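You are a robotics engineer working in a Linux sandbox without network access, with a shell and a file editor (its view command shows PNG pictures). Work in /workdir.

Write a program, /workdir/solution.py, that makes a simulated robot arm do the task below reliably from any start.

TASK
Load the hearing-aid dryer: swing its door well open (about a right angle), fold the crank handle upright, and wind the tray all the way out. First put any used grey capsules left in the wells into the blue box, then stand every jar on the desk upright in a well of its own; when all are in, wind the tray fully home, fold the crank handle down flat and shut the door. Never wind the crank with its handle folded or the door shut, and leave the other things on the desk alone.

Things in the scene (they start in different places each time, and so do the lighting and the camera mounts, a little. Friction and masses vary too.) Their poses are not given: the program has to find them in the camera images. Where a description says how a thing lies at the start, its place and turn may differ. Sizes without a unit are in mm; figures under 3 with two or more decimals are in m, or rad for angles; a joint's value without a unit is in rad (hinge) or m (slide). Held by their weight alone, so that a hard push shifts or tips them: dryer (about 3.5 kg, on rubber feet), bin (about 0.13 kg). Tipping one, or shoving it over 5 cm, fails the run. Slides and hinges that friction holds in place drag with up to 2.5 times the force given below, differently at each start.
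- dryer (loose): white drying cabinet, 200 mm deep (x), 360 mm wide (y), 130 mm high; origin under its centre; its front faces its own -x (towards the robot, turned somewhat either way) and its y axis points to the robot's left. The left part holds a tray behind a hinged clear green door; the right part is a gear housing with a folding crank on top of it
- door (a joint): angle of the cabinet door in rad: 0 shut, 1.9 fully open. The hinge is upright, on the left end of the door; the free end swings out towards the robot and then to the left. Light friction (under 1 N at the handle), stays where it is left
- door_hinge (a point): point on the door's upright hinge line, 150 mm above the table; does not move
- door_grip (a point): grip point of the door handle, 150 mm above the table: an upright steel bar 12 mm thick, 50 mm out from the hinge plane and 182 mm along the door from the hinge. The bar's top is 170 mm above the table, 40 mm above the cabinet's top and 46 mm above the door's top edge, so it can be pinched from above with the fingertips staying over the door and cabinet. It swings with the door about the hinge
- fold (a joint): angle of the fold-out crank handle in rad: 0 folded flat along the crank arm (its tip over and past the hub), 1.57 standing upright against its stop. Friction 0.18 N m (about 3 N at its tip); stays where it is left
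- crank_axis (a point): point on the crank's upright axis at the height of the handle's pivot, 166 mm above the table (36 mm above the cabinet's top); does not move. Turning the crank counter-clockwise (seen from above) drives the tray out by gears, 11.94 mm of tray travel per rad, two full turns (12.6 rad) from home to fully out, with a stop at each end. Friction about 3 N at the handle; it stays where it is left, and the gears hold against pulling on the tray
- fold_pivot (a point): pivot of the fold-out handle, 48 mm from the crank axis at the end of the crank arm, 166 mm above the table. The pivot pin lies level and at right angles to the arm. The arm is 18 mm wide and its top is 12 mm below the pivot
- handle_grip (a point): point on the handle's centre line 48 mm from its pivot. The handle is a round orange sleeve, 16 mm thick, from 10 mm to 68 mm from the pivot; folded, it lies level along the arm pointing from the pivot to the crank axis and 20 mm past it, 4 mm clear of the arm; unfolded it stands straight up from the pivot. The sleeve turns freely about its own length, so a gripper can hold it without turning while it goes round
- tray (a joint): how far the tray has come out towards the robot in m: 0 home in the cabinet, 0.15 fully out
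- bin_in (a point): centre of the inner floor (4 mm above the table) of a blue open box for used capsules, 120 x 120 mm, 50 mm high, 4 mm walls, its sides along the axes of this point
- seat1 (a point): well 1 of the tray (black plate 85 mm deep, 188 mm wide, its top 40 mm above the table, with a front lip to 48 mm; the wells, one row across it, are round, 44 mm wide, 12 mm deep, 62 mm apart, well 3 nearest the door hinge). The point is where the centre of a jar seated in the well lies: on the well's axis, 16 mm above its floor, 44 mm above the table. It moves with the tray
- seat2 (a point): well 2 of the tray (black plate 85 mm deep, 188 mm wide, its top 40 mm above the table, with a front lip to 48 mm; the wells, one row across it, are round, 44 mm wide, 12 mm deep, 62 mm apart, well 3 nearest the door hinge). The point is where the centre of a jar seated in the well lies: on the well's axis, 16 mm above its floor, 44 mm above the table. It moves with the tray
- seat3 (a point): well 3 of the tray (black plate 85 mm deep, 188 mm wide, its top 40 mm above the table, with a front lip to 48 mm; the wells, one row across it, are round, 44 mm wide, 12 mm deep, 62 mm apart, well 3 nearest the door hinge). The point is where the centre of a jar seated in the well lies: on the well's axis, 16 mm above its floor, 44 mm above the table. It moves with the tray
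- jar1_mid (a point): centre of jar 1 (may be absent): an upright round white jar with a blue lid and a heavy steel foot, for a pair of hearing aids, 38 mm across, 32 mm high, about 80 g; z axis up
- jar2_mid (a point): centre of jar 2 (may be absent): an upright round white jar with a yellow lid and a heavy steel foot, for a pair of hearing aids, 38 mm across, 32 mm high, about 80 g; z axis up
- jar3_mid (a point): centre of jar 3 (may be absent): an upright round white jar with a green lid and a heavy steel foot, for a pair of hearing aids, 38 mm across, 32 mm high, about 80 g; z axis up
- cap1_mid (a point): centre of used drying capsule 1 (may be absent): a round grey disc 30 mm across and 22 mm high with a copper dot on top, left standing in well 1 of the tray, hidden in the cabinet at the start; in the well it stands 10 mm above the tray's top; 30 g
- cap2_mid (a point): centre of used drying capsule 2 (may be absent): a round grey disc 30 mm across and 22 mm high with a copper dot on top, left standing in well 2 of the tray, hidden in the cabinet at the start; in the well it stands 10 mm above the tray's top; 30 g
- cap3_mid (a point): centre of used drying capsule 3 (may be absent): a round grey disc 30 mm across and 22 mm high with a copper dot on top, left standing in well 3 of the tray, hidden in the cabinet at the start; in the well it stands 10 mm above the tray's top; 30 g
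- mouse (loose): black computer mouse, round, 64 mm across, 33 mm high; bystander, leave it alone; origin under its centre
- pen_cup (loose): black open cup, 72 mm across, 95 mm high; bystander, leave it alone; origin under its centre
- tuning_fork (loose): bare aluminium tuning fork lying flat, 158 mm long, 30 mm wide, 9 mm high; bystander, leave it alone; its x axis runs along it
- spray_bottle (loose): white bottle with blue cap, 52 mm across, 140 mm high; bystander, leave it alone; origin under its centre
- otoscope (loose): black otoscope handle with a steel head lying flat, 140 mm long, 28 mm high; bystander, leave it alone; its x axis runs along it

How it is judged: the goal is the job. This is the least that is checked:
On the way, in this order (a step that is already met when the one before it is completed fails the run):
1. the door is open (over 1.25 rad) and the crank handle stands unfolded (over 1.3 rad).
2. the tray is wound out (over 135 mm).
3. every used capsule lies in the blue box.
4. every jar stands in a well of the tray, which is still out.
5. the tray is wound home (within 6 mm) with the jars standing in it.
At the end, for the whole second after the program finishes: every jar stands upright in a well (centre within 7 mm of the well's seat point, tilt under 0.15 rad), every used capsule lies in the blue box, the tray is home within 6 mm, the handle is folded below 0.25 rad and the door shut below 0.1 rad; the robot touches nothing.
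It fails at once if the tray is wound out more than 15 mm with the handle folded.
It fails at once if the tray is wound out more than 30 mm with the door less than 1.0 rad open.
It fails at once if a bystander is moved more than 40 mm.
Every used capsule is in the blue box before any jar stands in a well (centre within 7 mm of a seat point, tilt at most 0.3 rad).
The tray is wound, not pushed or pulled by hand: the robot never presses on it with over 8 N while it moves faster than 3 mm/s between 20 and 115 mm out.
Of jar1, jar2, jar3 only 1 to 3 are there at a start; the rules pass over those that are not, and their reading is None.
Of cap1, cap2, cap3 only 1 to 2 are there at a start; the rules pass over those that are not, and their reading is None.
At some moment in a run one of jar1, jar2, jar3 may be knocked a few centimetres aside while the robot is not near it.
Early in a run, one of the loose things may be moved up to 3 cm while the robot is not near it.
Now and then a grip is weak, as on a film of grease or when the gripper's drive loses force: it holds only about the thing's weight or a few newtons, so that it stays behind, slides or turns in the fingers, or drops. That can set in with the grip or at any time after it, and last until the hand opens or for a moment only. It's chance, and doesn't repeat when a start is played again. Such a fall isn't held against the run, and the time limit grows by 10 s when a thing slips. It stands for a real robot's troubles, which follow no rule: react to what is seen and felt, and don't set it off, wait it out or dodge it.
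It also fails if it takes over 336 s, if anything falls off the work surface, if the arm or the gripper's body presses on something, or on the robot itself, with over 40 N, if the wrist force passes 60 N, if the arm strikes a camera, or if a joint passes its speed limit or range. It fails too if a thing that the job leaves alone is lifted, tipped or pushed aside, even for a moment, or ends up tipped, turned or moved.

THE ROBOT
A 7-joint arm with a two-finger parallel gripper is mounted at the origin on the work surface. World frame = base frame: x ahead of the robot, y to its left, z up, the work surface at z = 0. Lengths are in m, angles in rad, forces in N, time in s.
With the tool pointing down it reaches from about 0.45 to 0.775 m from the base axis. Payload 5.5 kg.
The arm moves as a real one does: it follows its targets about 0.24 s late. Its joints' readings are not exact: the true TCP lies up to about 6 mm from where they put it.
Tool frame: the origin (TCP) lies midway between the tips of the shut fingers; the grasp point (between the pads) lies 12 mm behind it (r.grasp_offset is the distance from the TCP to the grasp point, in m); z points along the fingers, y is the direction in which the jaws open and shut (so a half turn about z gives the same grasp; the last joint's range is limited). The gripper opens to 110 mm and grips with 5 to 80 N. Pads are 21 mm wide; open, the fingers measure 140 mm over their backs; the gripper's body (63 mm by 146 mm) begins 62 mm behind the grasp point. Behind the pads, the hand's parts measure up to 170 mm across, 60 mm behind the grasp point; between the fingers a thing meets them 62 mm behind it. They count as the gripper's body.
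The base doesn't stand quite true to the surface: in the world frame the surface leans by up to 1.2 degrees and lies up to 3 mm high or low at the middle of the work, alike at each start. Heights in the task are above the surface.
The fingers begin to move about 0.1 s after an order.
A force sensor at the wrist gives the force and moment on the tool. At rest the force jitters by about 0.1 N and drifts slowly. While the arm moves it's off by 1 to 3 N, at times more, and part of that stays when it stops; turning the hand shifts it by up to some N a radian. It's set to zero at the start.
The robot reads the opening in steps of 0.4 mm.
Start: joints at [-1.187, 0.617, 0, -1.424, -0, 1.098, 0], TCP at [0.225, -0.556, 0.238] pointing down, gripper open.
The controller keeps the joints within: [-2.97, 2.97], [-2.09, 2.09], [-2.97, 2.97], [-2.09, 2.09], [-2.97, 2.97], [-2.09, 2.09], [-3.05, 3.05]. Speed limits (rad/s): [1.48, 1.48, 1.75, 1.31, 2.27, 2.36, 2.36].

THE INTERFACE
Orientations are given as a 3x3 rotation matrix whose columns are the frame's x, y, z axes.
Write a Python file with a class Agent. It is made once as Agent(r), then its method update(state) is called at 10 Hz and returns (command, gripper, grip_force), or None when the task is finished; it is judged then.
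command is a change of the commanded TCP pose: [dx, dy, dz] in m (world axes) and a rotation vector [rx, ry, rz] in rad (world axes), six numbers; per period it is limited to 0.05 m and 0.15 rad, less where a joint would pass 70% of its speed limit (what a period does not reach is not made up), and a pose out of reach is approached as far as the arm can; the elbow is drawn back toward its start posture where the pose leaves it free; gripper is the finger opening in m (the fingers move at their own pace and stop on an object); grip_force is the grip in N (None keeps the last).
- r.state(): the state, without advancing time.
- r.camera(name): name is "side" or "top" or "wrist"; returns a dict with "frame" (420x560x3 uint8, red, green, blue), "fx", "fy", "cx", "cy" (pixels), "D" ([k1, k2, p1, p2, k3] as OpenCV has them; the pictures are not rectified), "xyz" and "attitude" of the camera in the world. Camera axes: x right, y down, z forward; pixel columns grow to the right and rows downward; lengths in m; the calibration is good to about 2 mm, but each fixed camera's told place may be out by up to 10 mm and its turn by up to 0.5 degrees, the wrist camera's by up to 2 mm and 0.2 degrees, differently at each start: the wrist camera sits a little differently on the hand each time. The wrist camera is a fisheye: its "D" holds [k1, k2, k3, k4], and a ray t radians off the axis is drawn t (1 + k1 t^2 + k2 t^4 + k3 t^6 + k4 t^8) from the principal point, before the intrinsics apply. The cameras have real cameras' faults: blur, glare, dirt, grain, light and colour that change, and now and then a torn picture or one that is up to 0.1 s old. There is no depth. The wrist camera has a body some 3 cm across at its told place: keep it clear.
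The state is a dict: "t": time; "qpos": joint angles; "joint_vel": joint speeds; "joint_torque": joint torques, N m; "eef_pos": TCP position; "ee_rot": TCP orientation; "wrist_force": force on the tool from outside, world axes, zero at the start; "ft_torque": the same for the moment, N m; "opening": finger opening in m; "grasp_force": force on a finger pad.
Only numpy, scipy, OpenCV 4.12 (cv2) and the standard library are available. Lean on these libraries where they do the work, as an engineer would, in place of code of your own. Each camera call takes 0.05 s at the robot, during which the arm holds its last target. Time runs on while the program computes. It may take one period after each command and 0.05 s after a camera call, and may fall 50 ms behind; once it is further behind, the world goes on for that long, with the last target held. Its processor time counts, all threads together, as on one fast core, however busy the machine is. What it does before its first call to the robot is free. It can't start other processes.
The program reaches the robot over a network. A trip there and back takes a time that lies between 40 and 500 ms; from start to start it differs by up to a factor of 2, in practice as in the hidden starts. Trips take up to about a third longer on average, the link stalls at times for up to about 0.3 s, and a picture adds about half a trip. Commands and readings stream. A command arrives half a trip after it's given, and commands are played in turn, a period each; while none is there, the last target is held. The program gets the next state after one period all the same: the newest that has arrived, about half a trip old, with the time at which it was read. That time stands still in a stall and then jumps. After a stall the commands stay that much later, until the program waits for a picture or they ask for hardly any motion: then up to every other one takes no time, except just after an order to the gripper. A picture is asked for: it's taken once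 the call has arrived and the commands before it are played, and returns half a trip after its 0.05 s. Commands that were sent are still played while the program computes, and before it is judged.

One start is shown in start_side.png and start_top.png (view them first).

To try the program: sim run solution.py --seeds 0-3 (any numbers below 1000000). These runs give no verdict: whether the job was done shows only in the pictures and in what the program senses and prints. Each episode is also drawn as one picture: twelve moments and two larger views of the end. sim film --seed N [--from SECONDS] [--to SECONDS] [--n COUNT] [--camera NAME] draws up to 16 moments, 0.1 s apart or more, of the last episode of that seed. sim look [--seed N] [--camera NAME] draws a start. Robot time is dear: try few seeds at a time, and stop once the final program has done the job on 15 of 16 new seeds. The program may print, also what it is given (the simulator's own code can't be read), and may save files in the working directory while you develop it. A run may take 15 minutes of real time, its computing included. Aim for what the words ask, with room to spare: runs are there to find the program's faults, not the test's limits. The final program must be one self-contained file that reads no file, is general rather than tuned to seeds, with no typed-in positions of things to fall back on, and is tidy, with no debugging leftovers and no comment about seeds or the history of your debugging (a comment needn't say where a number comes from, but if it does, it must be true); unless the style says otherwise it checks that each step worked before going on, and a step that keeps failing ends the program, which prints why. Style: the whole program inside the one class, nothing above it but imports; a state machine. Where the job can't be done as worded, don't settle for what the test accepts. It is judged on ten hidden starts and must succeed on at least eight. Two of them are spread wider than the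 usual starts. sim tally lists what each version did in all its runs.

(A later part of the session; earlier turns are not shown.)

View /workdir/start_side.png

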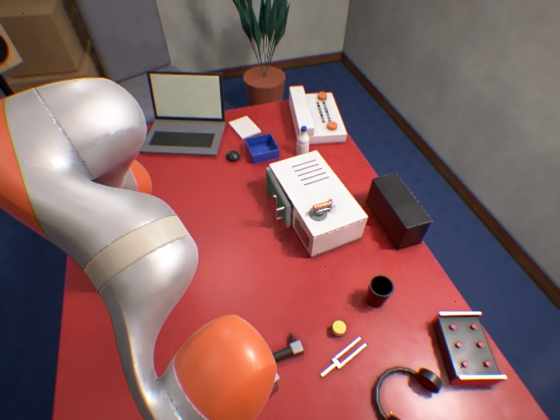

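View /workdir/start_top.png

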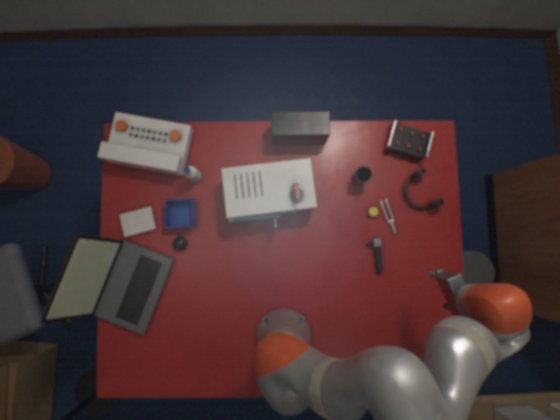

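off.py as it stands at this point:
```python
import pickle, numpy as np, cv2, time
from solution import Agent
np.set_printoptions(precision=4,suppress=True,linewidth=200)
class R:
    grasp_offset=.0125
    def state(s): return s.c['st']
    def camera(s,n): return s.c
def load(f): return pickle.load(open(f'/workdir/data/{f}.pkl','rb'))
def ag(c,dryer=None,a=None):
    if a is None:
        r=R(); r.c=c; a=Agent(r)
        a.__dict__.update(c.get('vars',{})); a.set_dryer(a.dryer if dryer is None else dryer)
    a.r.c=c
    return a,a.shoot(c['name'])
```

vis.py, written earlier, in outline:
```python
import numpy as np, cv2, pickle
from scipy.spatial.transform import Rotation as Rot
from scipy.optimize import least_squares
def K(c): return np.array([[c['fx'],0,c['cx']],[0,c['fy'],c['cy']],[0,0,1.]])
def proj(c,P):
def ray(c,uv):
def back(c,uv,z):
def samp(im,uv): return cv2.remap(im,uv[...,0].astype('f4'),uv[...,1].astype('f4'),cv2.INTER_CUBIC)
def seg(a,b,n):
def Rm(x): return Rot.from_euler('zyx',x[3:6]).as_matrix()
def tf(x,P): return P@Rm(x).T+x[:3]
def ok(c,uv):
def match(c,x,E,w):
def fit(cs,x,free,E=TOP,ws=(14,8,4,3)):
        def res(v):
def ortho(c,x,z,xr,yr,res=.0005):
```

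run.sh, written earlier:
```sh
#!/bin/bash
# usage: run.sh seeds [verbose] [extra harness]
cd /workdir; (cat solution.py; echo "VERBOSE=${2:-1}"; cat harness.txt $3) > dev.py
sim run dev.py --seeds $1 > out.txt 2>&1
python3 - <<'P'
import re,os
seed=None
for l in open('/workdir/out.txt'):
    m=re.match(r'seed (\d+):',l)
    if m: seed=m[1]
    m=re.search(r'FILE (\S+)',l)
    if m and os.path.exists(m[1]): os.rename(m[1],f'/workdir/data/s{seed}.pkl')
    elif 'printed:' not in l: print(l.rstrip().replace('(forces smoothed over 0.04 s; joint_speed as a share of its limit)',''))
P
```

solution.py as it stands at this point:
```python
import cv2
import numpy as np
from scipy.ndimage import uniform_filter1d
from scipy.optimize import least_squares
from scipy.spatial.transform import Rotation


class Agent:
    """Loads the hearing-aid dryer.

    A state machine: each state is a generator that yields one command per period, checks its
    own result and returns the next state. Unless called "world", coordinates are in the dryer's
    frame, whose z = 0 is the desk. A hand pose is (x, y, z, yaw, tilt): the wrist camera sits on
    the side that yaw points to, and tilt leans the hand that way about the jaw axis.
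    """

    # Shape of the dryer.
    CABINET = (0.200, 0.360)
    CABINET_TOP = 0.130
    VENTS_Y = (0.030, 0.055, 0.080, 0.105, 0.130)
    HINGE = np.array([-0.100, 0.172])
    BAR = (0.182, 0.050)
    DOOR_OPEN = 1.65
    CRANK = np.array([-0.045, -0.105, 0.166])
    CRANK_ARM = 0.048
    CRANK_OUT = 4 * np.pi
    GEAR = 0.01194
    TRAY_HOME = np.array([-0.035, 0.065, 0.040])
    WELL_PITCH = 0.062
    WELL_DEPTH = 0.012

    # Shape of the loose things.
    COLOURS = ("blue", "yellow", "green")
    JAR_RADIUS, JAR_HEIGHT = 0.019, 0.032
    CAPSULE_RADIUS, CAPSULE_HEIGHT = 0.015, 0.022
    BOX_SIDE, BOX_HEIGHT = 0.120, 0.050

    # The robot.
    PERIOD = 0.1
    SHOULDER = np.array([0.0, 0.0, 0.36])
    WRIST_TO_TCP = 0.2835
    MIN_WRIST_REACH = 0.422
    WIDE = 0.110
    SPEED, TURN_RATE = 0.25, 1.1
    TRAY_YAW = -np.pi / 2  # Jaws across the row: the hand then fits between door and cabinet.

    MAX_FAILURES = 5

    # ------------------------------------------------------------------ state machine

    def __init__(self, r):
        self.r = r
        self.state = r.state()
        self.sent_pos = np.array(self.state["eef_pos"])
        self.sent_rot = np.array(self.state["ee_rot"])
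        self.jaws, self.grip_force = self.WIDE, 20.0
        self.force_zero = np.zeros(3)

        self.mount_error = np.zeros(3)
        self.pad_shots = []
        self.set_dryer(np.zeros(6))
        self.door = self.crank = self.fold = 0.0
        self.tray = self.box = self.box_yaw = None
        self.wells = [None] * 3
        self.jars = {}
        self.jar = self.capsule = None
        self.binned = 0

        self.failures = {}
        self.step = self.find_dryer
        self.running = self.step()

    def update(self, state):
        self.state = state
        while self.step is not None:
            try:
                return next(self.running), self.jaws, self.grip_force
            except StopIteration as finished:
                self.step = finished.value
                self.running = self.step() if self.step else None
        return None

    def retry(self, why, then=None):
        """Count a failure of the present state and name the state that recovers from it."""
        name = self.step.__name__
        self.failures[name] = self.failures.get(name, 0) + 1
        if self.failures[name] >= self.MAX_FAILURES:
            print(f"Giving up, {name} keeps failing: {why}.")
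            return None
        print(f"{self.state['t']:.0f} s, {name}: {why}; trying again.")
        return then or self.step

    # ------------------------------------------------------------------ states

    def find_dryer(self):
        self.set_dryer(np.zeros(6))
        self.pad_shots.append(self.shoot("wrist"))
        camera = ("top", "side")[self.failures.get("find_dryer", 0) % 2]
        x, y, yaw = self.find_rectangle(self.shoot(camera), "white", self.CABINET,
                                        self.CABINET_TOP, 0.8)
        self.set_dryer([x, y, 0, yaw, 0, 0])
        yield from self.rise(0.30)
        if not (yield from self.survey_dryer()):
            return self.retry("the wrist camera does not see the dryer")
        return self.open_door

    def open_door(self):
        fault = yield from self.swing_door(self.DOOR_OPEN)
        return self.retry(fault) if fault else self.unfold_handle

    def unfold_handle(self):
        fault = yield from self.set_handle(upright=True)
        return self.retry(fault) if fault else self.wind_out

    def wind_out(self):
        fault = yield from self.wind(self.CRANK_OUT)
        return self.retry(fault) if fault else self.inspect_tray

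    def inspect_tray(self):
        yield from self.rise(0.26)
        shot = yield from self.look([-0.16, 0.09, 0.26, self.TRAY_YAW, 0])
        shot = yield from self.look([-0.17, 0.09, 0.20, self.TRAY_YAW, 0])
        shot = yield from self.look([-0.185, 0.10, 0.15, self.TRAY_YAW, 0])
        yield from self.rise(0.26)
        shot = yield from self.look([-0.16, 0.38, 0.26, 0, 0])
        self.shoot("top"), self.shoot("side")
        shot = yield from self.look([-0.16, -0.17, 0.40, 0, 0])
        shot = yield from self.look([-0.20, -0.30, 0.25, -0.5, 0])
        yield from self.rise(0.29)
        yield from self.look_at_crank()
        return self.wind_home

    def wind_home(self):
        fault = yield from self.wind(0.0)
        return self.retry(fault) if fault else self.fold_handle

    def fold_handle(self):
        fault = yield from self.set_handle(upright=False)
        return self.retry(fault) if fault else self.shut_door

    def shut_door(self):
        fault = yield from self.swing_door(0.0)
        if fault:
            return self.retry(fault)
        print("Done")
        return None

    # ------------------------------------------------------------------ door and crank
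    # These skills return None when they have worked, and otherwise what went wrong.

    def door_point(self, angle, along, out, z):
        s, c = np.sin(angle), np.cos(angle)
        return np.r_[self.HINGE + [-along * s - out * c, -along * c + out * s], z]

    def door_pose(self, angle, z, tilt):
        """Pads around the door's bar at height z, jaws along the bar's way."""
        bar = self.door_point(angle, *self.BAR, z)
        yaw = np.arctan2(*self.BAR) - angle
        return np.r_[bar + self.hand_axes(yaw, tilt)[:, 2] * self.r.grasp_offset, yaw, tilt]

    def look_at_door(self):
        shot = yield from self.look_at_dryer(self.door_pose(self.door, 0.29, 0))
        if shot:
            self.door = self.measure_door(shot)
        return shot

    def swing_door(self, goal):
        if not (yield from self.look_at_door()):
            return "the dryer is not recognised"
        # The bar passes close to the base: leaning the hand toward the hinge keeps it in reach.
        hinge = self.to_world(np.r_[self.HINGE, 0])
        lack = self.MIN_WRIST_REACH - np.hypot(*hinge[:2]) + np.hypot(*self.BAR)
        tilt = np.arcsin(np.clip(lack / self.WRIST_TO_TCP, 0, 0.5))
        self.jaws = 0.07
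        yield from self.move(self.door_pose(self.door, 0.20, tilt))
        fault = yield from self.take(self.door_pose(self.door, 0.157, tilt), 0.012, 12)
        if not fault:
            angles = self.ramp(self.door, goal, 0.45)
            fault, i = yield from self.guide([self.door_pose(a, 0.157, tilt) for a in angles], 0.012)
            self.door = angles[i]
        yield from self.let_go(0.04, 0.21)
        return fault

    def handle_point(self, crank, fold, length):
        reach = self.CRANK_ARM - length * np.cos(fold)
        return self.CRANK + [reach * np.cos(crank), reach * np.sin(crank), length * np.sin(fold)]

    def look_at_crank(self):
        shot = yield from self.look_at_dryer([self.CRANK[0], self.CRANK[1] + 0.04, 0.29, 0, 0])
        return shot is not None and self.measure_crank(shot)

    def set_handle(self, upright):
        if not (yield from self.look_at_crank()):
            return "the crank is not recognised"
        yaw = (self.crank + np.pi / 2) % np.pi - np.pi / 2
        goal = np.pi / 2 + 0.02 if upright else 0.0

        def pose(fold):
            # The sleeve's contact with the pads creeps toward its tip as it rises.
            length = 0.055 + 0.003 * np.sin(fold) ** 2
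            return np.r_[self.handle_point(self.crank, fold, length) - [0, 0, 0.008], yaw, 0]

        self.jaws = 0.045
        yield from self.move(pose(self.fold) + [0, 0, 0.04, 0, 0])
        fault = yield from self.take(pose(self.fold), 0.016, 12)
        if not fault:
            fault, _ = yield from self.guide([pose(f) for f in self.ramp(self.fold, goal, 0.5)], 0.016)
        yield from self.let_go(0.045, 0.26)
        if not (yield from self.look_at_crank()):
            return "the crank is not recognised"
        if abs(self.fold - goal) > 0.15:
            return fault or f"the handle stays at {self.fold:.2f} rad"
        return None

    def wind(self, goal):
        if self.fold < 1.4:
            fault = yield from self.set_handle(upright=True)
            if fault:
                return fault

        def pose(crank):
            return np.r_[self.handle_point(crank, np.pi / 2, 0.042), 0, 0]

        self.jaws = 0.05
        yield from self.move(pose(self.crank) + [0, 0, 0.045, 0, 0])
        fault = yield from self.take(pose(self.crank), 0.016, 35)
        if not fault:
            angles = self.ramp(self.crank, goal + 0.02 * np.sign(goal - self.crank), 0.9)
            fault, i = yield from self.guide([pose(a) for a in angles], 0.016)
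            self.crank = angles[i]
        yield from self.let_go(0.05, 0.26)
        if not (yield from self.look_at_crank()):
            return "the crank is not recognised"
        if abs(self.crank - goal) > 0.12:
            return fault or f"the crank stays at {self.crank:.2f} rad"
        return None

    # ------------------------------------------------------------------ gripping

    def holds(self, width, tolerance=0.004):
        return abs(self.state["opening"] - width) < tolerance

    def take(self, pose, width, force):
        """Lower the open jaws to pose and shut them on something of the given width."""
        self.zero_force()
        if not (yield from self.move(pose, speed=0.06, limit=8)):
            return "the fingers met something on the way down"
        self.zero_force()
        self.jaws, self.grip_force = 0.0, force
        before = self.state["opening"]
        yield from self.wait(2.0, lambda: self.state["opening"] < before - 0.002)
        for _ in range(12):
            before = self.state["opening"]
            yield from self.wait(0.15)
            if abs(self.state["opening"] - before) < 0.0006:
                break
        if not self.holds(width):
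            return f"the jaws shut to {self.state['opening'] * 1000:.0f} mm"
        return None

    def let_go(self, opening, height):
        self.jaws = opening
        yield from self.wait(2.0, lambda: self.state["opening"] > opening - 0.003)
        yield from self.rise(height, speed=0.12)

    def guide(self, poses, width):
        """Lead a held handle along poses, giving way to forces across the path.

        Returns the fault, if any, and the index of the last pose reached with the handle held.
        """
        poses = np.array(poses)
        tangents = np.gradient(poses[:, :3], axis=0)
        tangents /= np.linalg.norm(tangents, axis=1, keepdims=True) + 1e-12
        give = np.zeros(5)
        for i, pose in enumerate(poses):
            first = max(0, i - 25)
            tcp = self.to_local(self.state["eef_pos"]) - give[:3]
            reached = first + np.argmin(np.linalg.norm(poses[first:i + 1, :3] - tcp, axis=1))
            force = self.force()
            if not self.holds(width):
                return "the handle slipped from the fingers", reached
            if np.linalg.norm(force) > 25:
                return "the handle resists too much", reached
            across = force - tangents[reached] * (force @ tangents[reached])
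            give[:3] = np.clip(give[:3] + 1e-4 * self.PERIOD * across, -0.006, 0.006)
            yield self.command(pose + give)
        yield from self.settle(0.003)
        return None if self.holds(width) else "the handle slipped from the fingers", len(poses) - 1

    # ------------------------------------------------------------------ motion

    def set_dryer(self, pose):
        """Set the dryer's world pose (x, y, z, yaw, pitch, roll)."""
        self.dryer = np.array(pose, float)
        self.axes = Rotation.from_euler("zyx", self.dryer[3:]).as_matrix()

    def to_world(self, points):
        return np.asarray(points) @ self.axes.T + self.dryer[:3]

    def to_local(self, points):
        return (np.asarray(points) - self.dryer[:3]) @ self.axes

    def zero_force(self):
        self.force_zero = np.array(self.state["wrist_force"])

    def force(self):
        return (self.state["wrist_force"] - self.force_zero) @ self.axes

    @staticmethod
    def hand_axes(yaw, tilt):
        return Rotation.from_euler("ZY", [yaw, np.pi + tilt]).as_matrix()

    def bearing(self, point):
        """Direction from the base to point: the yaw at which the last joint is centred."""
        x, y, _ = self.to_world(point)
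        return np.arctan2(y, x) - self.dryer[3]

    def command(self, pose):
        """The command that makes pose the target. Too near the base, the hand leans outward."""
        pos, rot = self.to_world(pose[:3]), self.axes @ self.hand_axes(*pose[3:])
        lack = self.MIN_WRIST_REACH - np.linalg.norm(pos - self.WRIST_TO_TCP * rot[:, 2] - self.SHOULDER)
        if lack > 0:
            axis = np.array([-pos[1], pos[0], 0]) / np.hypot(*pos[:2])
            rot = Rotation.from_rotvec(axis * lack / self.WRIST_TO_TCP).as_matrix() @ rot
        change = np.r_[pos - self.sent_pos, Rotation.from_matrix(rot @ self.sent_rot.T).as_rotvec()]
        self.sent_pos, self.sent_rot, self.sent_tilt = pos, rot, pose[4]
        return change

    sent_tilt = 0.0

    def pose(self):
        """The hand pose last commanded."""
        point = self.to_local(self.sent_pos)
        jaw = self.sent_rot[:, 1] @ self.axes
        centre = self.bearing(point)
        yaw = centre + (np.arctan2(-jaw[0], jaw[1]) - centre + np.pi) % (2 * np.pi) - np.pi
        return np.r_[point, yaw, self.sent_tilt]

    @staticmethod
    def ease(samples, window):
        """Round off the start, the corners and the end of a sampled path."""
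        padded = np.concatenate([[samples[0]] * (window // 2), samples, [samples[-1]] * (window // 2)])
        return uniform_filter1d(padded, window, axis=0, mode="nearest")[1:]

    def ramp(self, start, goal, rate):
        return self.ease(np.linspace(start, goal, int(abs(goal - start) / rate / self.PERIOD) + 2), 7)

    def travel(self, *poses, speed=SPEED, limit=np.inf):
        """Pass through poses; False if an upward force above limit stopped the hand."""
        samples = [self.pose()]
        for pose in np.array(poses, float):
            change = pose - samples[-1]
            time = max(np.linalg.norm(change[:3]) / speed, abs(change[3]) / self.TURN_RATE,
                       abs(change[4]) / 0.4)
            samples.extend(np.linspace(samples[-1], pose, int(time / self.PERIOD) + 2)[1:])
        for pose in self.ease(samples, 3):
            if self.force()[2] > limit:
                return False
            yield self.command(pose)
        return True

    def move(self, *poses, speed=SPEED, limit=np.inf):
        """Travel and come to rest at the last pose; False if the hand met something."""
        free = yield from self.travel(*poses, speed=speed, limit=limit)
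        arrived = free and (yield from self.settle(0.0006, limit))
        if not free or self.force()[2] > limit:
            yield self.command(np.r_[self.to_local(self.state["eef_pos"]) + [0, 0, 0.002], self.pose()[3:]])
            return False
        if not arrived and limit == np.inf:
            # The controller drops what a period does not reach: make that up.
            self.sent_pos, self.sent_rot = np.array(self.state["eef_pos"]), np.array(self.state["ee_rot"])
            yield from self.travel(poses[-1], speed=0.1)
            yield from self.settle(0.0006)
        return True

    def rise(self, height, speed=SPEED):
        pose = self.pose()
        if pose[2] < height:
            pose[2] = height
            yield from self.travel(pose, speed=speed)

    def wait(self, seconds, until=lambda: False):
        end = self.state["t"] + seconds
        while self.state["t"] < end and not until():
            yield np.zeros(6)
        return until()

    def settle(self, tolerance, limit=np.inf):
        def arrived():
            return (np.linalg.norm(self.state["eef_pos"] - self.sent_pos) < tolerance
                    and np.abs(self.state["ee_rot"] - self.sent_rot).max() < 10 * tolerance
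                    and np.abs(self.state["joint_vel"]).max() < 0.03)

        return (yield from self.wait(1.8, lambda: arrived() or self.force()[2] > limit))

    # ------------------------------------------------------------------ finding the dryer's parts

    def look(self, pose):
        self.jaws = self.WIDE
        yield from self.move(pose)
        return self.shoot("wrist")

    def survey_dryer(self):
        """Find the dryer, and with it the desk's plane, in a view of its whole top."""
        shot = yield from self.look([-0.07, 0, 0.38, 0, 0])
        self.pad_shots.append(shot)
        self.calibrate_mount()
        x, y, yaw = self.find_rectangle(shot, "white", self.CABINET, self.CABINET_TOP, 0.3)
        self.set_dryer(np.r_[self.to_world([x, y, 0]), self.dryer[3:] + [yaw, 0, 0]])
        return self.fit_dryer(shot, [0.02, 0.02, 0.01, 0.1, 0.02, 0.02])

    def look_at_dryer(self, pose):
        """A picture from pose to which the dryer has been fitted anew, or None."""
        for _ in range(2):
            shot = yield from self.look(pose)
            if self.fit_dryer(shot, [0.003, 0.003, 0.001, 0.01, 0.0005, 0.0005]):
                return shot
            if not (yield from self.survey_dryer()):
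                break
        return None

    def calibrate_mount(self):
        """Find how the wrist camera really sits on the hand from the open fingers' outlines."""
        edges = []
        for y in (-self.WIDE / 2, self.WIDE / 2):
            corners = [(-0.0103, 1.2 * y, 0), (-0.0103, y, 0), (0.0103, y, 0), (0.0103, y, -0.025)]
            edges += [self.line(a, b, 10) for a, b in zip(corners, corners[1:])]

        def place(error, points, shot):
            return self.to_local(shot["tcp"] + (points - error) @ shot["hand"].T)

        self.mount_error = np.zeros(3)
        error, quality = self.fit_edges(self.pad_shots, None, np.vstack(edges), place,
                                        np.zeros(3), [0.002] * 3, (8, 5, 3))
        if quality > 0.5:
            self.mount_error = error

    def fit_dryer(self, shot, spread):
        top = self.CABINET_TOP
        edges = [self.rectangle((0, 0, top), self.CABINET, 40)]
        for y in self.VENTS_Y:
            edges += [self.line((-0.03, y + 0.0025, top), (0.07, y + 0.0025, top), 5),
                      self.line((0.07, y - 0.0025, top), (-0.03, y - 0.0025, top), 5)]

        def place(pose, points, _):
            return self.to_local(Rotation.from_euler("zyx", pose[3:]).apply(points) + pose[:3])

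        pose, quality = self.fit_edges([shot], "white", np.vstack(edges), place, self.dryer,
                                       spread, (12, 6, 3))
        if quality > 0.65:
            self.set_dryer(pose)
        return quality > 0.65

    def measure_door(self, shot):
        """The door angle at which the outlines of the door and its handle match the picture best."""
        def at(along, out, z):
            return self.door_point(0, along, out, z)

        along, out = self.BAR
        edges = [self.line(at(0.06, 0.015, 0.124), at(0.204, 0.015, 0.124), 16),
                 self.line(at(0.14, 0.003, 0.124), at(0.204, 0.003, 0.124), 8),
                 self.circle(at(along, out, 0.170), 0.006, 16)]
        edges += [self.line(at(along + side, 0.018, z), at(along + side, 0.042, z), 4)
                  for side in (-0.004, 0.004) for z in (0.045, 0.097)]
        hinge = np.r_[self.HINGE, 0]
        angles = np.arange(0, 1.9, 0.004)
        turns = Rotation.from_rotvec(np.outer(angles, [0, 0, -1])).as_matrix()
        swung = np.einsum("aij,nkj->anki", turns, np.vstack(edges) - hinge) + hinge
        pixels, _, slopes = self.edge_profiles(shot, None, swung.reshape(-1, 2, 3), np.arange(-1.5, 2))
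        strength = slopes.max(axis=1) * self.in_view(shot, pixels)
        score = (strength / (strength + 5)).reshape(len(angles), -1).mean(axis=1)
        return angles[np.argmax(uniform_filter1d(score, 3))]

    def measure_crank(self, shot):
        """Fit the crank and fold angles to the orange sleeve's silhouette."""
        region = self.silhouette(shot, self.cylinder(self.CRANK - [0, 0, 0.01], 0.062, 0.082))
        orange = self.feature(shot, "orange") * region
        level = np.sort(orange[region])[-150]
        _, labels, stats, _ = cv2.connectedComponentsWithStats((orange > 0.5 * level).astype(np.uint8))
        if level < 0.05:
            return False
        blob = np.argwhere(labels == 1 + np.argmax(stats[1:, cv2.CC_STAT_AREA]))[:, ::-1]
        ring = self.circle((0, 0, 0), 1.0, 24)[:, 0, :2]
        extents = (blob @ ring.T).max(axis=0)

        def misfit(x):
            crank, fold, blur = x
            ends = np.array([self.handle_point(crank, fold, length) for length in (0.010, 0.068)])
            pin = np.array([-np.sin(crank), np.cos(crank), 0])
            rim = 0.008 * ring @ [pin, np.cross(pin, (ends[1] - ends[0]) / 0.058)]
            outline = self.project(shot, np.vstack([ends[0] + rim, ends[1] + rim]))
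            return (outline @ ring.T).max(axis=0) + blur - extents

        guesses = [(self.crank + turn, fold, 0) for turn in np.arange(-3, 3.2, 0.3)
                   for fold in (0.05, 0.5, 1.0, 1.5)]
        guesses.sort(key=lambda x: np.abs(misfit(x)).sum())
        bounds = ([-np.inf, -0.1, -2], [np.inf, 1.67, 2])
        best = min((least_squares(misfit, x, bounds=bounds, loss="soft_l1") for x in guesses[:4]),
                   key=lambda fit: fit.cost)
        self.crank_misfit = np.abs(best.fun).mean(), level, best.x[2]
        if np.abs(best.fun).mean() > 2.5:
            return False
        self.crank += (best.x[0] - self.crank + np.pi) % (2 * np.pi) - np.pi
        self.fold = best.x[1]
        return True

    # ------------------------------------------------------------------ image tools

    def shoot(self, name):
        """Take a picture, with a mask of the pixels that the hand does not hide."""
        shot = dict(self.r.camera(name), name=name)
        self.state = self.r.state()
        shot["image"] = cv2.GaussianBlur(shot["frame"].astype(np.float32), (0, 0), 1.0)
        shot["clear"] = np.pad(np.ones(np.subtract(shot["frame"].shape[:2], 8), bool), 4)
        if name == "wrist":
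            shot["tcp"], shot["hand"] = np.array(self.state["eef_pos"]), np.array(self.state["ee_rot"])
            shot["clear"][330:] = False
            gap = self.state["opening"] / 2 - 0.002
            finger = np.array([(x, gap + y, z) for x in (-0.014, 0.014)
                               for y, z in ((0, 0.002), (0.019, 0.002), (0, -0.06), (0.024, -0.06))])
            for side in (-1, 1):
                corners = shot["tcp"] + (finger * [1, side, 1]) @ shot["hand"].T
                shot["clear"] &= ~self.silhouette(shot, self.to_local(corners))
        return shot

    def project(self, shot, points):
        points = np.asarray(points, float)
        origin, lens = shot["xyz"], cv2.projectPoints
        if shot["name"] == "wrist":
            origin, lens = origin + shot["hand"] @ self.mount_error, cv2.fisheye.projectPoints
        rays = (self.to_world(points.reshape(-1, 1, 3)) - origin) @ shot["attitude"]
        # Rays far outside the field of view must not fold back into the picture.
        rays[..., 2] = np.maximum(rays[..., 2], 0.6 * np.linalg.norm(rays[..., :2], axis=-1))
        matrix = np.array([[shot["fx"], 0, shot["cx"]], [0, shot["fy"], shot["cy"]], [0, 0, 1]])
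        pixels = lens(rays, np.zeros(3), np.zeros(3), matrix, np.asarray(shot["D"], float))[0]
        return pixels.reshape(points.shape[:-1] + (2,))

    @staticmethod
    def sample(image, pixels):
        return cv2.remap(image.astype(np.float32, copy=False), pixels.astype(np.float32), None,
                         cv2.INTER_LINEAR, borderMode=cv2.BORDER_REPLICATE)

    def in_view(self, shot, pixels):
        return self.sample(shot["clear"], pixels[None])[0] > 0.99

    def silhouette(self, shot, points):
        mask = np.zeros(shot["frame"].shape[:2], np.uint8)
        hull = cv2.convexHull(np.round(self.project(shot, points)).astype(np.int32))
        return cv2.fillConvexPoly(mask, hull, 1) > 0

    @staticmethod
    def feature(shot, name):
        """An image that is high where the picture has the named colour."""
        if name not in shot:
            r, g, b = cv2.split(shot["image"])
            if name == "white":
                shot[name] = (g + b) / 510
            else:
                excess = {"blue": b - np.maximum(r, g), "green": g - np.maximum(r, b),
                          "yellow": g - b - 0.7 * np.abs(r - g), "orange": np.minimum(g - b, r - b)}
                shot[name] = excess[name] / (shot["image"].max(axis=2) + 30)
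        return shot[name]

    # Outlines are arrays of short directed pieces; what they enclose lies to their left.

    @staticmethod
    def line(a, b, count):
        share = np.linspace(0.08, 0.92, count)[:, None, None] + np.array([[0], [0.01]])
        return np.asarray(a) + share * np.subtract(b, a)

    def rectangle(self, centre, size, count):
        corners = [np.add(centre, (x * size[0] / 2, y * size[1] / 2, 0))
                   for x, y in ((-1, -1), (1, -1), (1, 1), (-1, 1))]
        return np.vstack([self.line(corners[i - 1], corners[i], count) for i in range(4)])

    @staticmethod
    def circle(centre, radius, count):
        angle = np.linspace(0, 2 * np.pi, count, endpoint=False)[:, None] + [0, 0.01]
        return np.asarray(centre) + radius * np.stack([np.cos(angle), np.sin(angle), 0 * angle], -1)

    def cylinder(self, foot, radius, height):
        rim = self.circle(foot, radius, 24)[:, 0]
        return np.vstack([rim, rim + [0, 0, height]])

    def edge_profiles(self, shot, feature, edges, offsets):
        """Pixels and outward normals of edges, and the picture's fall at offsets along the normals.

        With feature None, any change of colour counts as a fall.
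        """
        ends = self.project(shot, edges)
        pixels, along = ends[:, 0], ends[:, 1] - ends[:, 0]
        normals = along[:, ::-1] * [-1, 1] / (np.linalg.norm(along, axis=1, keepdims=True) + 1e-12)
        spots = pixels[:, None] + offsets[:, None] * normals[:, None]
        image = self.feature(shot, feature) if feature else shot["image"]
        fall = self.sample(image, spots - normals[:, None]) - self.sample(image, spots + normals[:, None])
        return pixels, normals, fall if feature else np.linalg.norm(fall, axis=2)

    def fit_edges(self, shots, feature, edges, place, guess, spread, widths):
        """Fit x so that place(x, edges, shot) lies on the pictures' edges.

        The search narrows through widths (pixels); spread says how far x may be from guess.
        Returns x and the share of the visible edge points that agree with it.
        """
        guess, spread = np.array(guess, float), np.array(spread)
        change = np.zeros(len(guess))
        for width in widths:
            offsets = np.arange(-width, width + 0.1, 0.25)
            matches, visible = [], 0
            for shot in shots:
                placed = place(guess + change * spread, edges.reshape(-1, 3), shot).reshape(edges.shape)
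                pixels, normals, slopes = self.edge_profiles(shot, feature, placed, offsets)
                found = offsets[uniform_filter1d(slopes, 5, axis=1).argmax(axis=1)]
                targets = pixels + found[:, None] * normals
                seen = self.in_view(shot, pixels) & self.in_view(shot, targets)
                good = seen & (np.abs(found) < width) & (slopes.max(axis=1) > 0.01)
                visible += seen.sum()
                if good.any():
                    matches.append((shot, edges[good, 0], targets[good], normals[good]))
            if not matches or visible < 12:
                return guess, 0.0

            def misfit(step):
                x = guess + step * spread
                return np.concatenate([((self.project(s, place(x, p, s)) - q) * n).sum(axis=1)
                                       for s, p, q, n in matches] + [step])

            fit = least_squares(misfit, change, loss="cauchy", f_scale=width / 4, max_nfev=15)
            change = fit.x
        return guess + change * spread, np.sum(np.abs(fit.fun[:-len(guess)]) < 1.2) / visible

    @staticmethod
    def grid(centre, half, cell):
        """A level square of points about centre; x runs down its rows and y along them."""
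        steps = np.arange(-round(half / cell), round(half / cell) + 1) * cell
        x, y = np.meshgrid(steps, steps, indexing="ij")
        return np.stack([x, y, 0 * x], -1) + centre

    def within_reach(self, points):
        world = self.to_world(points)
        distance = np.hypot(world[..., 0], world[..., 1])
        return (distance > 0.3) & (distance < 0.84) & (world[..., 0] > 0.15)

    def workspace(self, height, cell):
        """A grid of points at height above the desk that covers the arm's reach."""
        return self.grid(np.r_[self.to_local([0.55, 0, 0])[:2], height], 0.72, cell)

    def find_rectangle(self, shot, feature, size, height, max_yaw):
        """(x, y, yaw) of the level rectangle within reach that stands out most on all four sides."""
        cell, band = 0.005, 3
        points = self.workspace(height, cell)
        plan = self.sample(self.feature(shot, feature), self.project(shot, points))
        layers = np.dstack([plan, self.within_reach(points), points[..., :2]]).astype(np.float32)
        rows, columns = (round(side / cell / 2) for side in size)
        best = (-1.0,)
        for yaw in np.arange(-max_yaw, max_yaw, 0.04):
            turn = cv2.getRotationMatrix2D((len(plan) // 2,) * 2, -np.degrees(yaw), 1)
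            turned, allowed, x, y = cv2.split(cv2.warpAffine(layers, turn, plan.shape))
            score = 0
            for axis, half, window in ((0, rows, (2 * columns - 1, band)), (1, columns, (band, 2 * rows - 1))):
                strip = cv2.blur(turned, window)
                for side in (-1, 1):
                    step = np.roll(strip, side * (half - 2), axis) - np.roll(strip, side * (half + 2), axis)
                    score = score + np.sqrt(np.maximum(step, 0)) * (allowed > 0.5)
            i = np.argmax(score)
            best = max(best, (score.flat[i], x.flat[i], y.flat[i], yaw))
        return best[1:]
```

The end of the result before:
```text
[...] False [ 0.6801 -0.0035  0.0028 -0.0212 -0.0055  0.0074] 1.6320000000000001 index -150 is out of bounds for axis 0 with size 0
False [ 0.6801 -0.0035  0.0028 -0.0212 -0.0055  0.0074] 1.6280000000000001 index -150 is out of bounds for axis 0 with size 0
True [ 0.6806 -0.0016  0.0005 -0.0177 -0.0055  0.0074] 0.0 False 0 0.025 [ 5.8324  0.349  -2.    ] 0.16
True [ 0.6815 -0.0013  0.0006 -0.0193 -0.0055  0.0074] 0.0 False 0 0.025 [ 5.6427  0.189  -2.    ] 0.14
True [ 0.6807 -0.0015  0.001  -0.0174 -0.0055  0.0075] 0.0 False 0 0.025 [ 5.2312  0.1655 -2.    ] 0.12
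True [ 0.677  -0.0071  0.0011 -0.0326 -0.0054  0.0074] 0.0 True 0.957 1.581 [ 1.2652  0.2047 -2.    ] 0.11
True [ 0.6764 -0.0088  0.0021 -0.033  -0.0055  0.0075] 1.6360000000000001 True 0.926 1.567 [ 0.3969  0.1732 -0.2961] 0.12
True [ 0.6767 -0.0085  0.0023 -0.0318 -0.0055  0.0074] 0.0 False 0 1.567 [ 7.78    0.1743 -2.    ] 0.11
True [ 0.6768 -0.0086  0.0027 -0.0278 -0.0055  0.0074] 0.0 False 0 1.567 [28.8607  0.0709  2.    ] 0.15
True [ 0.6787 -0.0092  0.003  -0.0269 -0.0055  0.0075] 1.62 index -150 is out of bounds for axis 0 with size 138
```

```bash
cd /workdir; python3 - <<'E'
s=open('solution.py').read()
s=s.replace('''        error, quality = self.fit_edges(self.pad_shots, None, np.vstack(edges), place,
                                        np.zeros(3), [0.002] * 3, (8, 5, 3))''','''        shots = [dict(shot, clear=np.ones_like(shot["clear"])) for shot in self.pad_shots]
        error, quality = self.fit_edges(shots, None, np.vstack(edges), place, np.zeros(3),
                                        [0.002] * 3, (8, 5, 3))''')
s=s.replace("angles = np.arange(0, 1.9, 0.004)","angles = np.arange(max(0, self.door - 0.6), min(1.9, self.door + 0.6), 0.004)")
open('solution.py','w').write(s)
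E
cat > t2.py <<'E'
from off import *
s1,_=load('p1_0'); s2,log=load('p2_1')
a,s=ag(s1[4],[.68,0,0,0,0,0])
for c in s1[2:]:
    a.pad_shots=[ag(c,a=a)[1]]; a.calibrate_mount(); print(a.mount_error*1e3)
a.pad_shots=[s,ag(s1[2],a=a)[1]]; a.calibrate_mount(); print(a.mount_error)
print(a.fit_dryer(s,[0.02, 0.02, 0.01, 0.1, 0.02, 0.02]),a.dryer)
d=a.dryer; out=[]
for c in s1[3:11]+[s2[7],s2[10],s2[11]]:
    a.set_dryer(d); s=ag(c,a=a)[1]
    print(a.fit_dryer(s,[0.003, 0.003, 0.001, 0.01, 0.0005, 0.0005]),a.dryer)
    if a.measure_crank(s) or c is s2[7]:
        u,v=a.project(s,a.CRANK+[0,0,.02]).astype(int)
        f=np.clip(a.feature(s,'orange')*1000,0,255).astype('u1')
        out.append(np.vstack([cv2.resize(cv2.getRectSubPix(np.ascontiguousarray(m),(140,140),(int(u),int(v))),None,fx=1.6,fy=1.6) for m in (c['frame'][...,::-1],np.dstack([f]*3))]))
cv2.imwrite('m.png',np.hstack(out))
for l in log[85:105]: print(round(l[0]['t'],2),l[0]['opening'],l[0]['grasp_force'],l[0]['wrist_force'])
E
python3 t2.py
```

View /workdir/m.png

```text
[-1.9188  0.1428 -0.6115]
[-2.0229  0.0081 -0.8026]
[-1.8169  0.0142 -0.7022]
[-1.7729 -0.0231 -0.3827]
[-1.7348  0.0089 -0.333 ]
[-1.8687  0.0617 -0.6682]
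[-1.9748 -0.0304 -0.6952]
[-1.8315 -0.0696 -0.3824]
[-1.9451  0.0254 -0.6685]
[-2.0026 -0.0017 -0.8885]
[-0.0019  0.0001 -0.0007]
True [ 0.6819 -0.0033  0.0034 -0.0213 -0.0056  0.0077]
True [ 0.6823 -0.0027  0.0005 -0.02   -0.0056  0.0076]
True [ 0.6819 -0.0034  0.0034 -0.0213 -0.0056  0.0077]
True [ 0.6825 -0.0025  0.0001 -0.0209 -0.0056  0.0076]
True [ 0.6823 -0.0027  0.0035 -0.0245 -0.0056  0.0077]
True [ 0.6828 -0.0016  0.0028 -0.0179 -0.0114  0.0072]
True [ 0.6819 -0.0023  0.0047 -0.0177 -0.0056  0.0076]
True [ 0.6811 -0.0021  0.0034 -0.018  -0.0056  0.0077]
True [ 0.6816 -0.0016  0.0021 -0.0163 -0.0056  0.0077]
True [ 0.6824 -0.0016  0.0012 -0.0176 -0.0056  0.0077]
True [ 0.6789 -0.007   0.0018 -0.0328 -0.0055  0.0076]
True [ 0.6783 -0.0087  0.0028 -0.033  -0.0056  0.0077]
9.03 0.060191999999999996 0.0 [-1.0059  0.9372 -0.2903]
9.12 0.037224 0.0 [-0.8871  0.9164 -0.2832]
9.23 0.01188 9.996410608291626 [-0.968   0.8589  0.5598]
9.32 0.01188 9.996483027935028 [-1.1204  0.8082  0.5497]
9.42 0.01188 9.996533542871475 [-1.3517  0.8536  0.5692]
9.53 0.01188 9.996486604213715 [-1.3093  0.9123  0.7966]
9.62 0.01188 9.99666452407837 [-1.3312  0.9738  0.6245]
9.62 0.01188 9.99666452407837 [-1.3312  0.9738  0.6245]
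9.83 0.01188 9.996577799320221 [-1.398   1.0071  0.8488]
9.93 0.01188 9.996595233678818 [-1.4584  1.0854  0.8406]
10.03 0.01188 9.996660947799683 [-1.4629  1.2177  0.9099]
10.12 0.01188 9.996719509363174 [-1.4264  1.0856  0.862 ]
10.23 0.01188 9.996688663959503 [-1.4775  1.1205  0.7825]
10.33 0.01188 9.996762871742249 [-1.4347  1.1908  0.8015]
10.65 0.01188 9.996768236160278 [-1.4081  1.1581  0.8611]
10.76 0.01188 9.996853172779083 [-1.4221  1.2881  0.7522]
10.86 0.01188 9.997009634971619 [-0.3337  0.7952  0.6569]
10.96 0.01188 9.997058361768723 [-0.0533  0.7627  1.1203]
11.06 0.01188 9.996868371963501 [-0.494  0.87   0.991]
11.16 0.01188 9.996684193611145 [-0.3234  1.213   1.5246]
```

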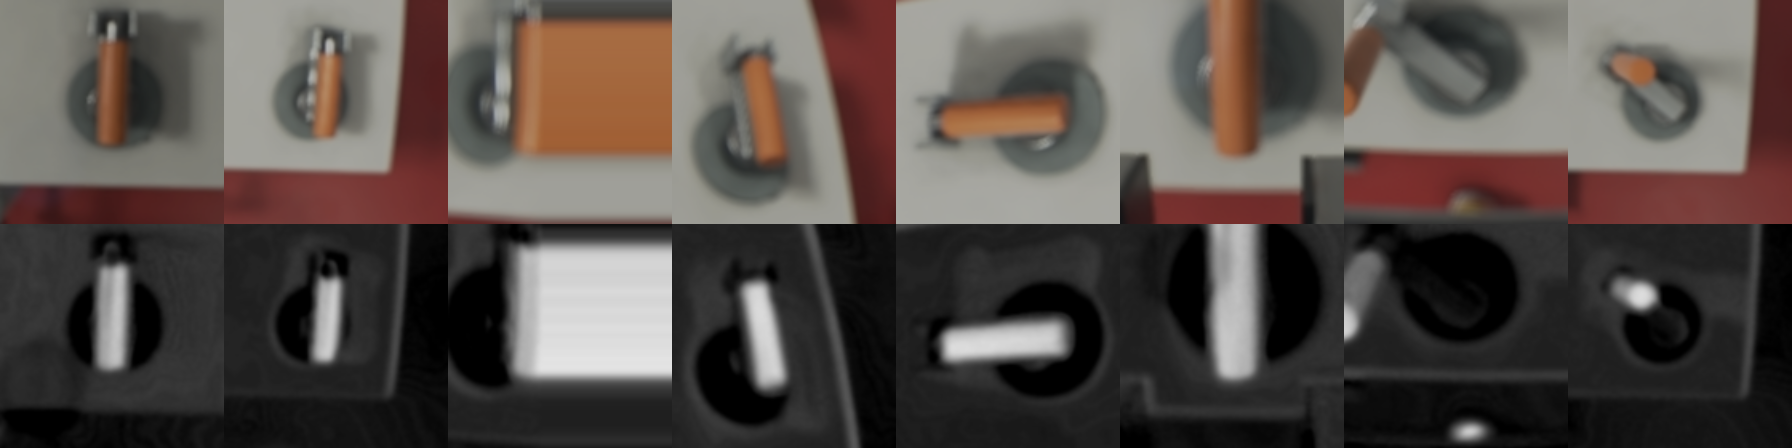

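```bash
cd /workdir; cat > a6.py <<'E'
from vis import *
sh,_=pickle.load(open('data/p1_0.pkl','rb'))
s2,_=pickle.load(open('data/p2_1.pkl','rb'))
cs=[sh[i] for i in (3,4,5,7,8,10)]+[s2[0]]
x0=np.array([0.6797, -0.0032,  0.131 , -0.0198, -0.0124,  0.0044])
E=np.vstack([TOP]+[seg((-.03,y+d,0),(.07,y+d,0),8) for y in (.03,.055,.08,.105,.13) for d in(-.0025,.0025)])
X=[fit([c],x0,[0,1,2,3],ws=(5,3,3))[0] for c in cs]
M=[match(c,x,E,2.5) for c,x in zip(cs,X)]
def cam(c,v):
    c=dict(c); c['fx']*=1+v[0]; c['fy']*=1+v[0]; c['D']=c['D']+[v[1],v[4],0,0]; c['cx']+=v[2]*100; c['cy']+=v[3]*100
    c['xyz']=c['xyz']+c['st']['ee_rot']@v[5:8]; c['attitude']=c['attitude']@Rot.from_rotvec(v[8:11]).as_matrix(); return c
def rs(v,xs): return [((proj(cam(c,v),tf(x,P))-q)*n).sum(1) for c,(P,q,n),x in zip(cs,M,xs)]
for free in ([5,6,7,8,9,10],[0,1,2,3,5,6,7,8,9,10],list(range(11))):
    def res(p):
        v=np.zeros(11); v[free]=p[6:]; return np.concatenate(rs(v,[p[:6]]*len(cs)))
    r=least_squares(res,np.r_[x0,np.zeros(len(free))],loss='cauchy',f_scale=.5,x_scale=.01); print(r.x,np.median(abs(r.fun)))
r=least_squares(lambda p:np.concatenate(rs(np.r_[p[:5],np.zeros(6)],p[5:].reshape(-1,6))),np.r_[np.zeros(5),np.ravel(X)],loss='cauchy',f_scale=.5,x_scale=.01)
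print(r.x[:5],np.median(abs(r.fun))); print(r.x[5:].reshape(-1,6))
r=least_squares(lambda p:np.concatenate(rs(np.zeros(11),p.reshape(-1,6))),np.ravel(X),loss='cauchy',f_scale=.5,x_scale=.01)
print(np.median(abs(r.fun))); print(r.x.reshape(-1,6))
out=[]
for c,(P,q,n),e in zip(cs,M,rs(np.zeros(11),r.x.reshape(-1,6))):
    im=c['frame'][...,::-1].copy()
    for a,b in zip(q,q+n*e[:,None]*30): cv2.line(im,tuple(map(int,a)),tuple(map(int,b)),(0,255,0))
    out.append(im)
cv2.imwrite('m.png',np.vstack([np.hstack(out[:3]),np.hstack(out[3:6])]))
E
python3 a6.py
```

View /workdir/m.png

```text
[ 0.6815 -0.0026  0.1327 -0.0154 -0.0126  0.0119 -0.0014 -0.0022 -0.0007  0.0016 -0.0076 -0.0064] 0.29265623489887116
[ 0.6814 -0.0029  0.1328 -0.0171 -0.0172  0.0129  0.0061 -0.0094 -0.0417 -0.0071 -0.001  -0.0023 -0.0019  0.0056 -0.019  -0.0057] 0.2761367298352432
[ 0.6814 -0.0028  0.1328 -0.0167 -0.0165  0.0128  0.0035  0.0052 -0.0407 -0.0104 -0.019  -0.001  -0.0021 -0.0018  0.0064 -0.0183 -0.0059] 0.26081073786740394
[ 0.0213 -0.0063 -0.0405 -0.0076 -0.015 ] 0.1660270639886694
[[ 0.6765 -0.0077  0.1219 -0.0182 -0.0118 -0.0057]
 [ 0.676  -0.0092  0.1248 -0.0196 -0.0101 -0.0017]
 [ 0.6779 -0.0059  0.1248 -0.0174 -0.0123 -0.0019]
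 [ 0.6806 -0.0059  0.1247 -0.025  -0.0086 -0.0113]
 [ 0.6846 -0.0071  0.1294 -0.015  -0.015   0.0137]
 [ 0.6771  0.0018  0.1248 -0.0141  0.0089  0.0012]
 [ 0.6762 -0.0092  0.124  -0.019  -0.0093 -0.004 ]]
0.1933058757258368
[[ 0.68   -0.0035  0.1305 -0.0197 -0.0021  0.0012]
 [ 0.6793 -0.0045  0.133  -0.0214 -0.0061  0.0085]
 [ 0.6798 -0.0026  0.1302 -0.0162 -0.0145 -0.0023]
 [ 0.6799 -0.0023  0.1314 -0.0214 -0.0144  0.0001]
 [ 0.6811 -0.005   0.1346 -0.0186 -0.0015  0.0037]
 [ 0.6808 -0.0009  0.1313 -0.0157 -0.0101  0.0105]
 [ 0.6795 -0.0045  0.1325 -0.0209 -0.0062  0.0064]]
```

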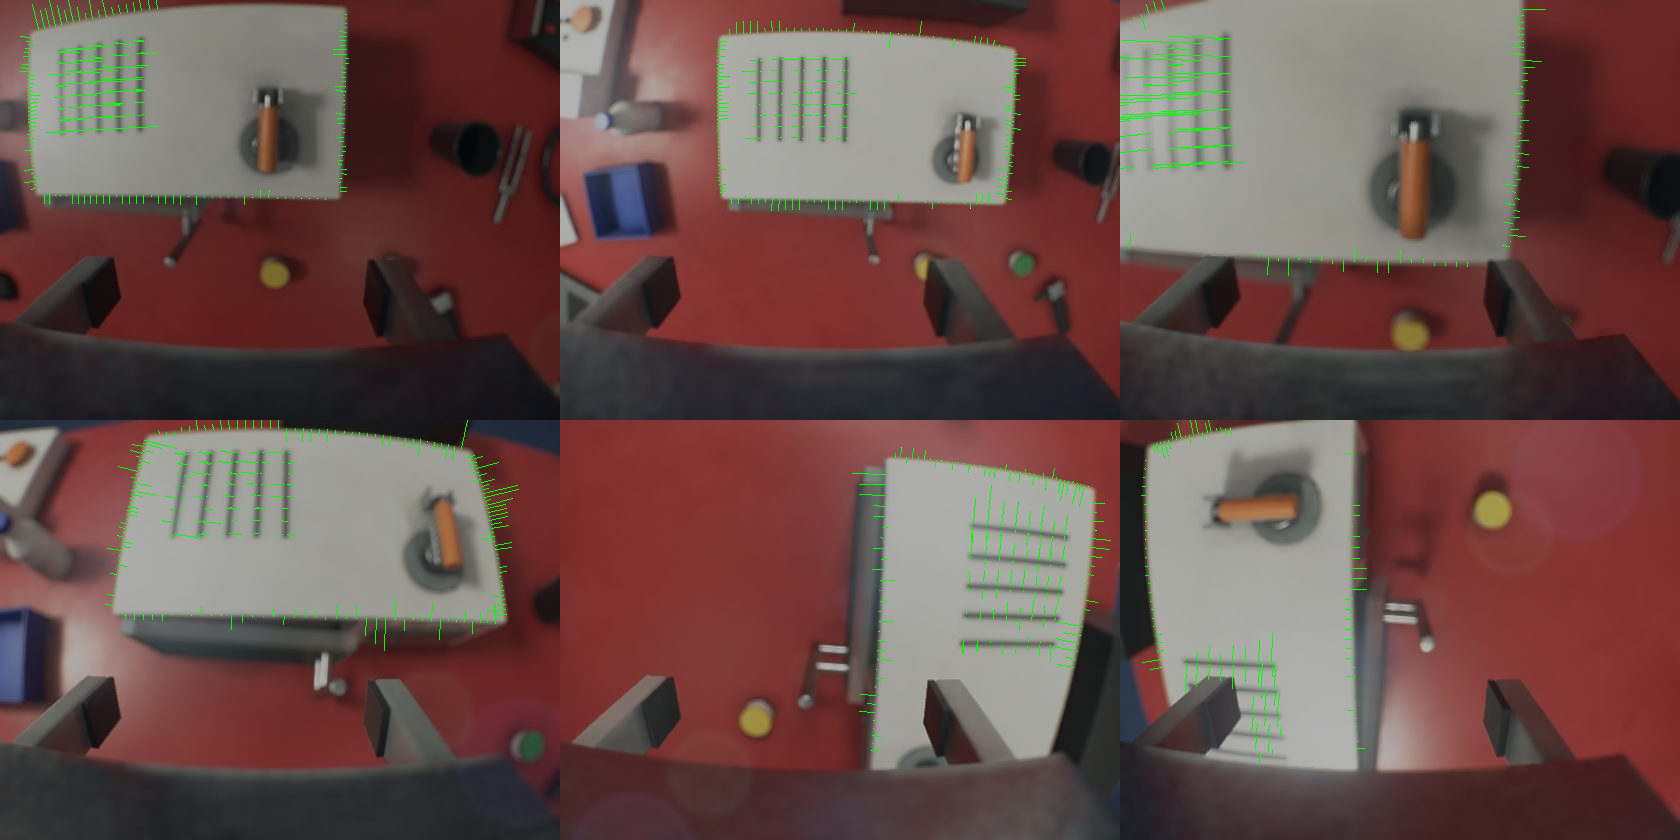

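```bash
cd /workdir; python3 - <<'E'
s=open('solution.py').read()
s=s.replace("shot[name] = (g + b) / 510","shot[name] = g / 255")
s=s.replace('np.minimum(g - b, r - b)','np.minimum(g - b, r - g)')
s=s.replace('''        orange = self.feature(shot, "orange") * region
        level = np.sort(orange[region])[-150]
''','''        white = np.median(self.sample(shot["image"], self.project(
            shot, self.grid((0, -0.07, self.CABINET_TOP), 0.09, 0.01))), axis=(0, 1))
        orange = self.feature({"image": shot["image"] * white.mean() / white}, "orange") * region
        level = np.sort(orange, axis=None)[-150]
''').replace("orange > 0.5 * level","orange > 0.4 * level")
open('solution.py','w').write(s)
E
time ./run.sh 0,7
```

```text
seed 0: ran (47.28 s, 0.73 s of it while the program computed)
  peaks : {'wrist_N': 13.07, 'joint_speed': 0.45}
       [1] 0.3 -> find_dryer
       [2] 8.0 fit None [-0.0013  0.0004  0.0009] 0.96
       [2] 8.0 fit white [0.6455 0.0229 0.0055 0.0623 0.0055 0.0136] 0.96
       [2] 8.0 -> open_door
       [3] 12.5 fit white [0.6431 0.0235 0.0071 0.0617 0.0055 0.0136] 0.77
       [3] 12.5 door 0.0 -> 0.0
       [3] 16.0 take None 0.0115 12.0 [-0.4  0.   1. ]
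       [3] 20.8 guide (None, 42) min [ -0.8  -0.7 -13.6] max [4.7 5.  1. ] end [ 4.7  4.2 -2.4] open 0.0115 0.0115
       [3] 22.0 -> unfold_handle
       [4] 26.3 fit white [0.6459 0.0235 0.0049 0.063  0.0055 0.0136] 0.84
       [4] 26.3 crank True -0.009 -0.044 [ 2.2946  0.2064 -2.    ]
       [4] 30.1 take None 0.0158 12.0 [-0.8  4.7  0.7]
       [4] 34.6 guide (None, 38) min [-8.3  1.8 -7.3] max [2.5 4.7 7.7] end [-6.9  2.   6.8] open 0.0150 0.0158
       [5] 37.0 fit white [0.6459 0.0234 0.0051 0.0627 0.0056 0.0135] 0.83
       [5] 37.0 crank True 0.024 1.362 [ 1.0825  0.1606 -1.8489]
    37 s, unfold_handle: the handle stays at 1.36 rad; trying again.
       [6] 37.5 fit white [0.6458 0.0234 0.0047 0.063  0.0056 0.0134] 0.84
       [6] 37.5 crank True 0.024 1.361 [ 1.2232  0.1946 -2.    ]
       [6] 40.7 take None 0.0154 12.0 [-0.5  1.8  1.4]
       [6] 42.0 guide (None, 10) min [-6.2  0.2 -0.5] max [-0.4  1.8  1.7] end [-5.5  0.2  0.4] open 0.0154 0.0154
       [7] 44.3 fit white [0.6459 0.0234 0.0047 0.063  0.0057 0.0134] 0.85
       [7] 44.3 crank False 0.024 1.361 [ 3.1525  0.2241 -2.    ]
    44 s, unfold_handle: the crank is not recognised; trying again.
       [8] 44.9 fit white [0.646  0.0234 0.0055 0.0631 0.0057 0.0132] 0.8
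       [8] 44.9 crank False 0.024 1.361 [ 3.1322  0.1653 -2.    ]
    45 s, unfold_handle: the crank is not recognised; trying again.
       [9] 45.4 fit white [0.6458 0.0234 0.0047 0.0628 0.0058 0.0132] 0.84
       [9] 45.4 crank False 0.024 1.361 [ 3.1156  0.2255 -2.    ]
    45 s, unfold_handle: the crank is not recognised; trying again.
       [10] 45.9 fit white [0.6459 0.0234 0.0051 0.0628 0.0059 0.0131] 0.83
       [10] 45.9 crank False 0.024 1.361 [ 3.0881  0.2083 -2.    ]
    Giving up, unfold_handle keeps failing: the crank is not recognised.
       [10] 45.9 -> None
seed 7: ran (46.4 s, 0.75 s of it while the program computed)
  peaks : {'wrist_N': 12.84, 'joint_speed': 0.45}
       [1] 0.4 -> find_dryer
       [2] 8.0 fit None [-0.0004 -0.0007  0.0004] 0.96
       [2] 8.0 fit white [ 0.612  -0.0333  0.0015 -0.1556 -0.0032  0.0048] 1.0
       [2] 8.0 -> open_door
       [3] 12.1 fit white [ 0.6123 -0.0331  0.0031 -0.1525 -0.0033  0.0048] 0.98
       [3] 12.1 door 0.0 -> 0.092
       [3] 15.8 take None 0.0115 12.0 [-0.3 -0.3  0.3]
       [3] 20.5 guide (None, 40) min [-9.  -5.2 -1.6] max [0.5 3.8 5.5] end [-0.   1.3 -1.6] open 0.0115 0.0115
       [3] 21.7 -> unfold_handle
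       [4] 25.1 fit white [ 0.6122 -0.0326  0.0016 -0.1539 -0.0033  0.0048] 1.0
       [4] 25.1 crank True -0.006 0.042 [ 0.5198  0.1969 -1.348 ]
       [4] 28.8 take None 0.0158 12.0 [-0.6  3.8  0.7]
       [4] 32.7 guide (None, 36) min [-10.2   1.6  -9.1] max [3.3 3.9 8.6] end [-8.7  2.7  7.7] open 0.0147 0.0158
       [5] 35.2 fit white [ 0.6121 -0.0327  0.0016 -0.1541 -0.0032  0.0048] 1.0
       [5] 35.2 crank True -0.001 1.328 [ 0.7807  0.1978 -2.    ]
    35 s, unfold_handle: the handle stays at 1.33 rad; trying again.
       [6] 35.8 fit white [ 0.6122 -0.0327  0.0016 -0.1544 -0.0032  0.0048] 1.0
       [6] 35.8 crank True -0.001 1.328 [ 0.7524  0.196  -2.    ]
       [6] 39.3 take None 0.0154 12.0 [-0.   2.7  1.2]
       [6] 40.7 guide (None, 11) min [-7.1  2.6 -1.1] max [0.4 3.7 1.3] end [-6.9  2.9  0.3] open 0.0154 0.0154
       [7] 43.2 fit white [ 0.6121 -0.0327  0.0016 -0.1541 -0.0031  0.0048] 1.0
       [7] 43.2 crank False -0.001 1.328 [ 3.2412  0.1985 -2.    ]
    43 s, unfold_handle: the crank is not recognised; trying again.
       [8] 43.8 fit white [ 0.6117 -0.0328  0.001  -0.1529 -0.0031  0.0047] 0.94
       [8] 43.8 crank False -0.001 1.328 [ 2.8835  0.1911 -2.    ]
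    44 s, unfold_handle: the crank is not recognised; trying again.
       [9] 44.4 fit white [ 0.6121 -0.0327  0.0015 -0.154  -0.003   0.0047] 1.0
       [9] 44.4 crank False -0.001 1.328 [ 3.1187  0.1977 -2.    ]
    44 s, unfold_handle: the crank is not recognised; trying again.
       [10] 45.0 fit white [ 0.6122 -0.0327  0.0016 -0.1546 -0.003   0.0047] 1.0
       [10] 45.0 crank False -0.001 1.328 [ 3.2618  0.1969 -2.    ]
    Giving up, unfold_handle keeps failing: the crank is not recognised.
       [10] 45.0 -> None
seed 0 drawn, picture: /workdir/pics/film_5_0.png
seed 7 drawn, picture: /workdir/pics/film_5_7.png
2 run

real	1m9.813s
user	0m0.065s
sys	0m0.015s
```

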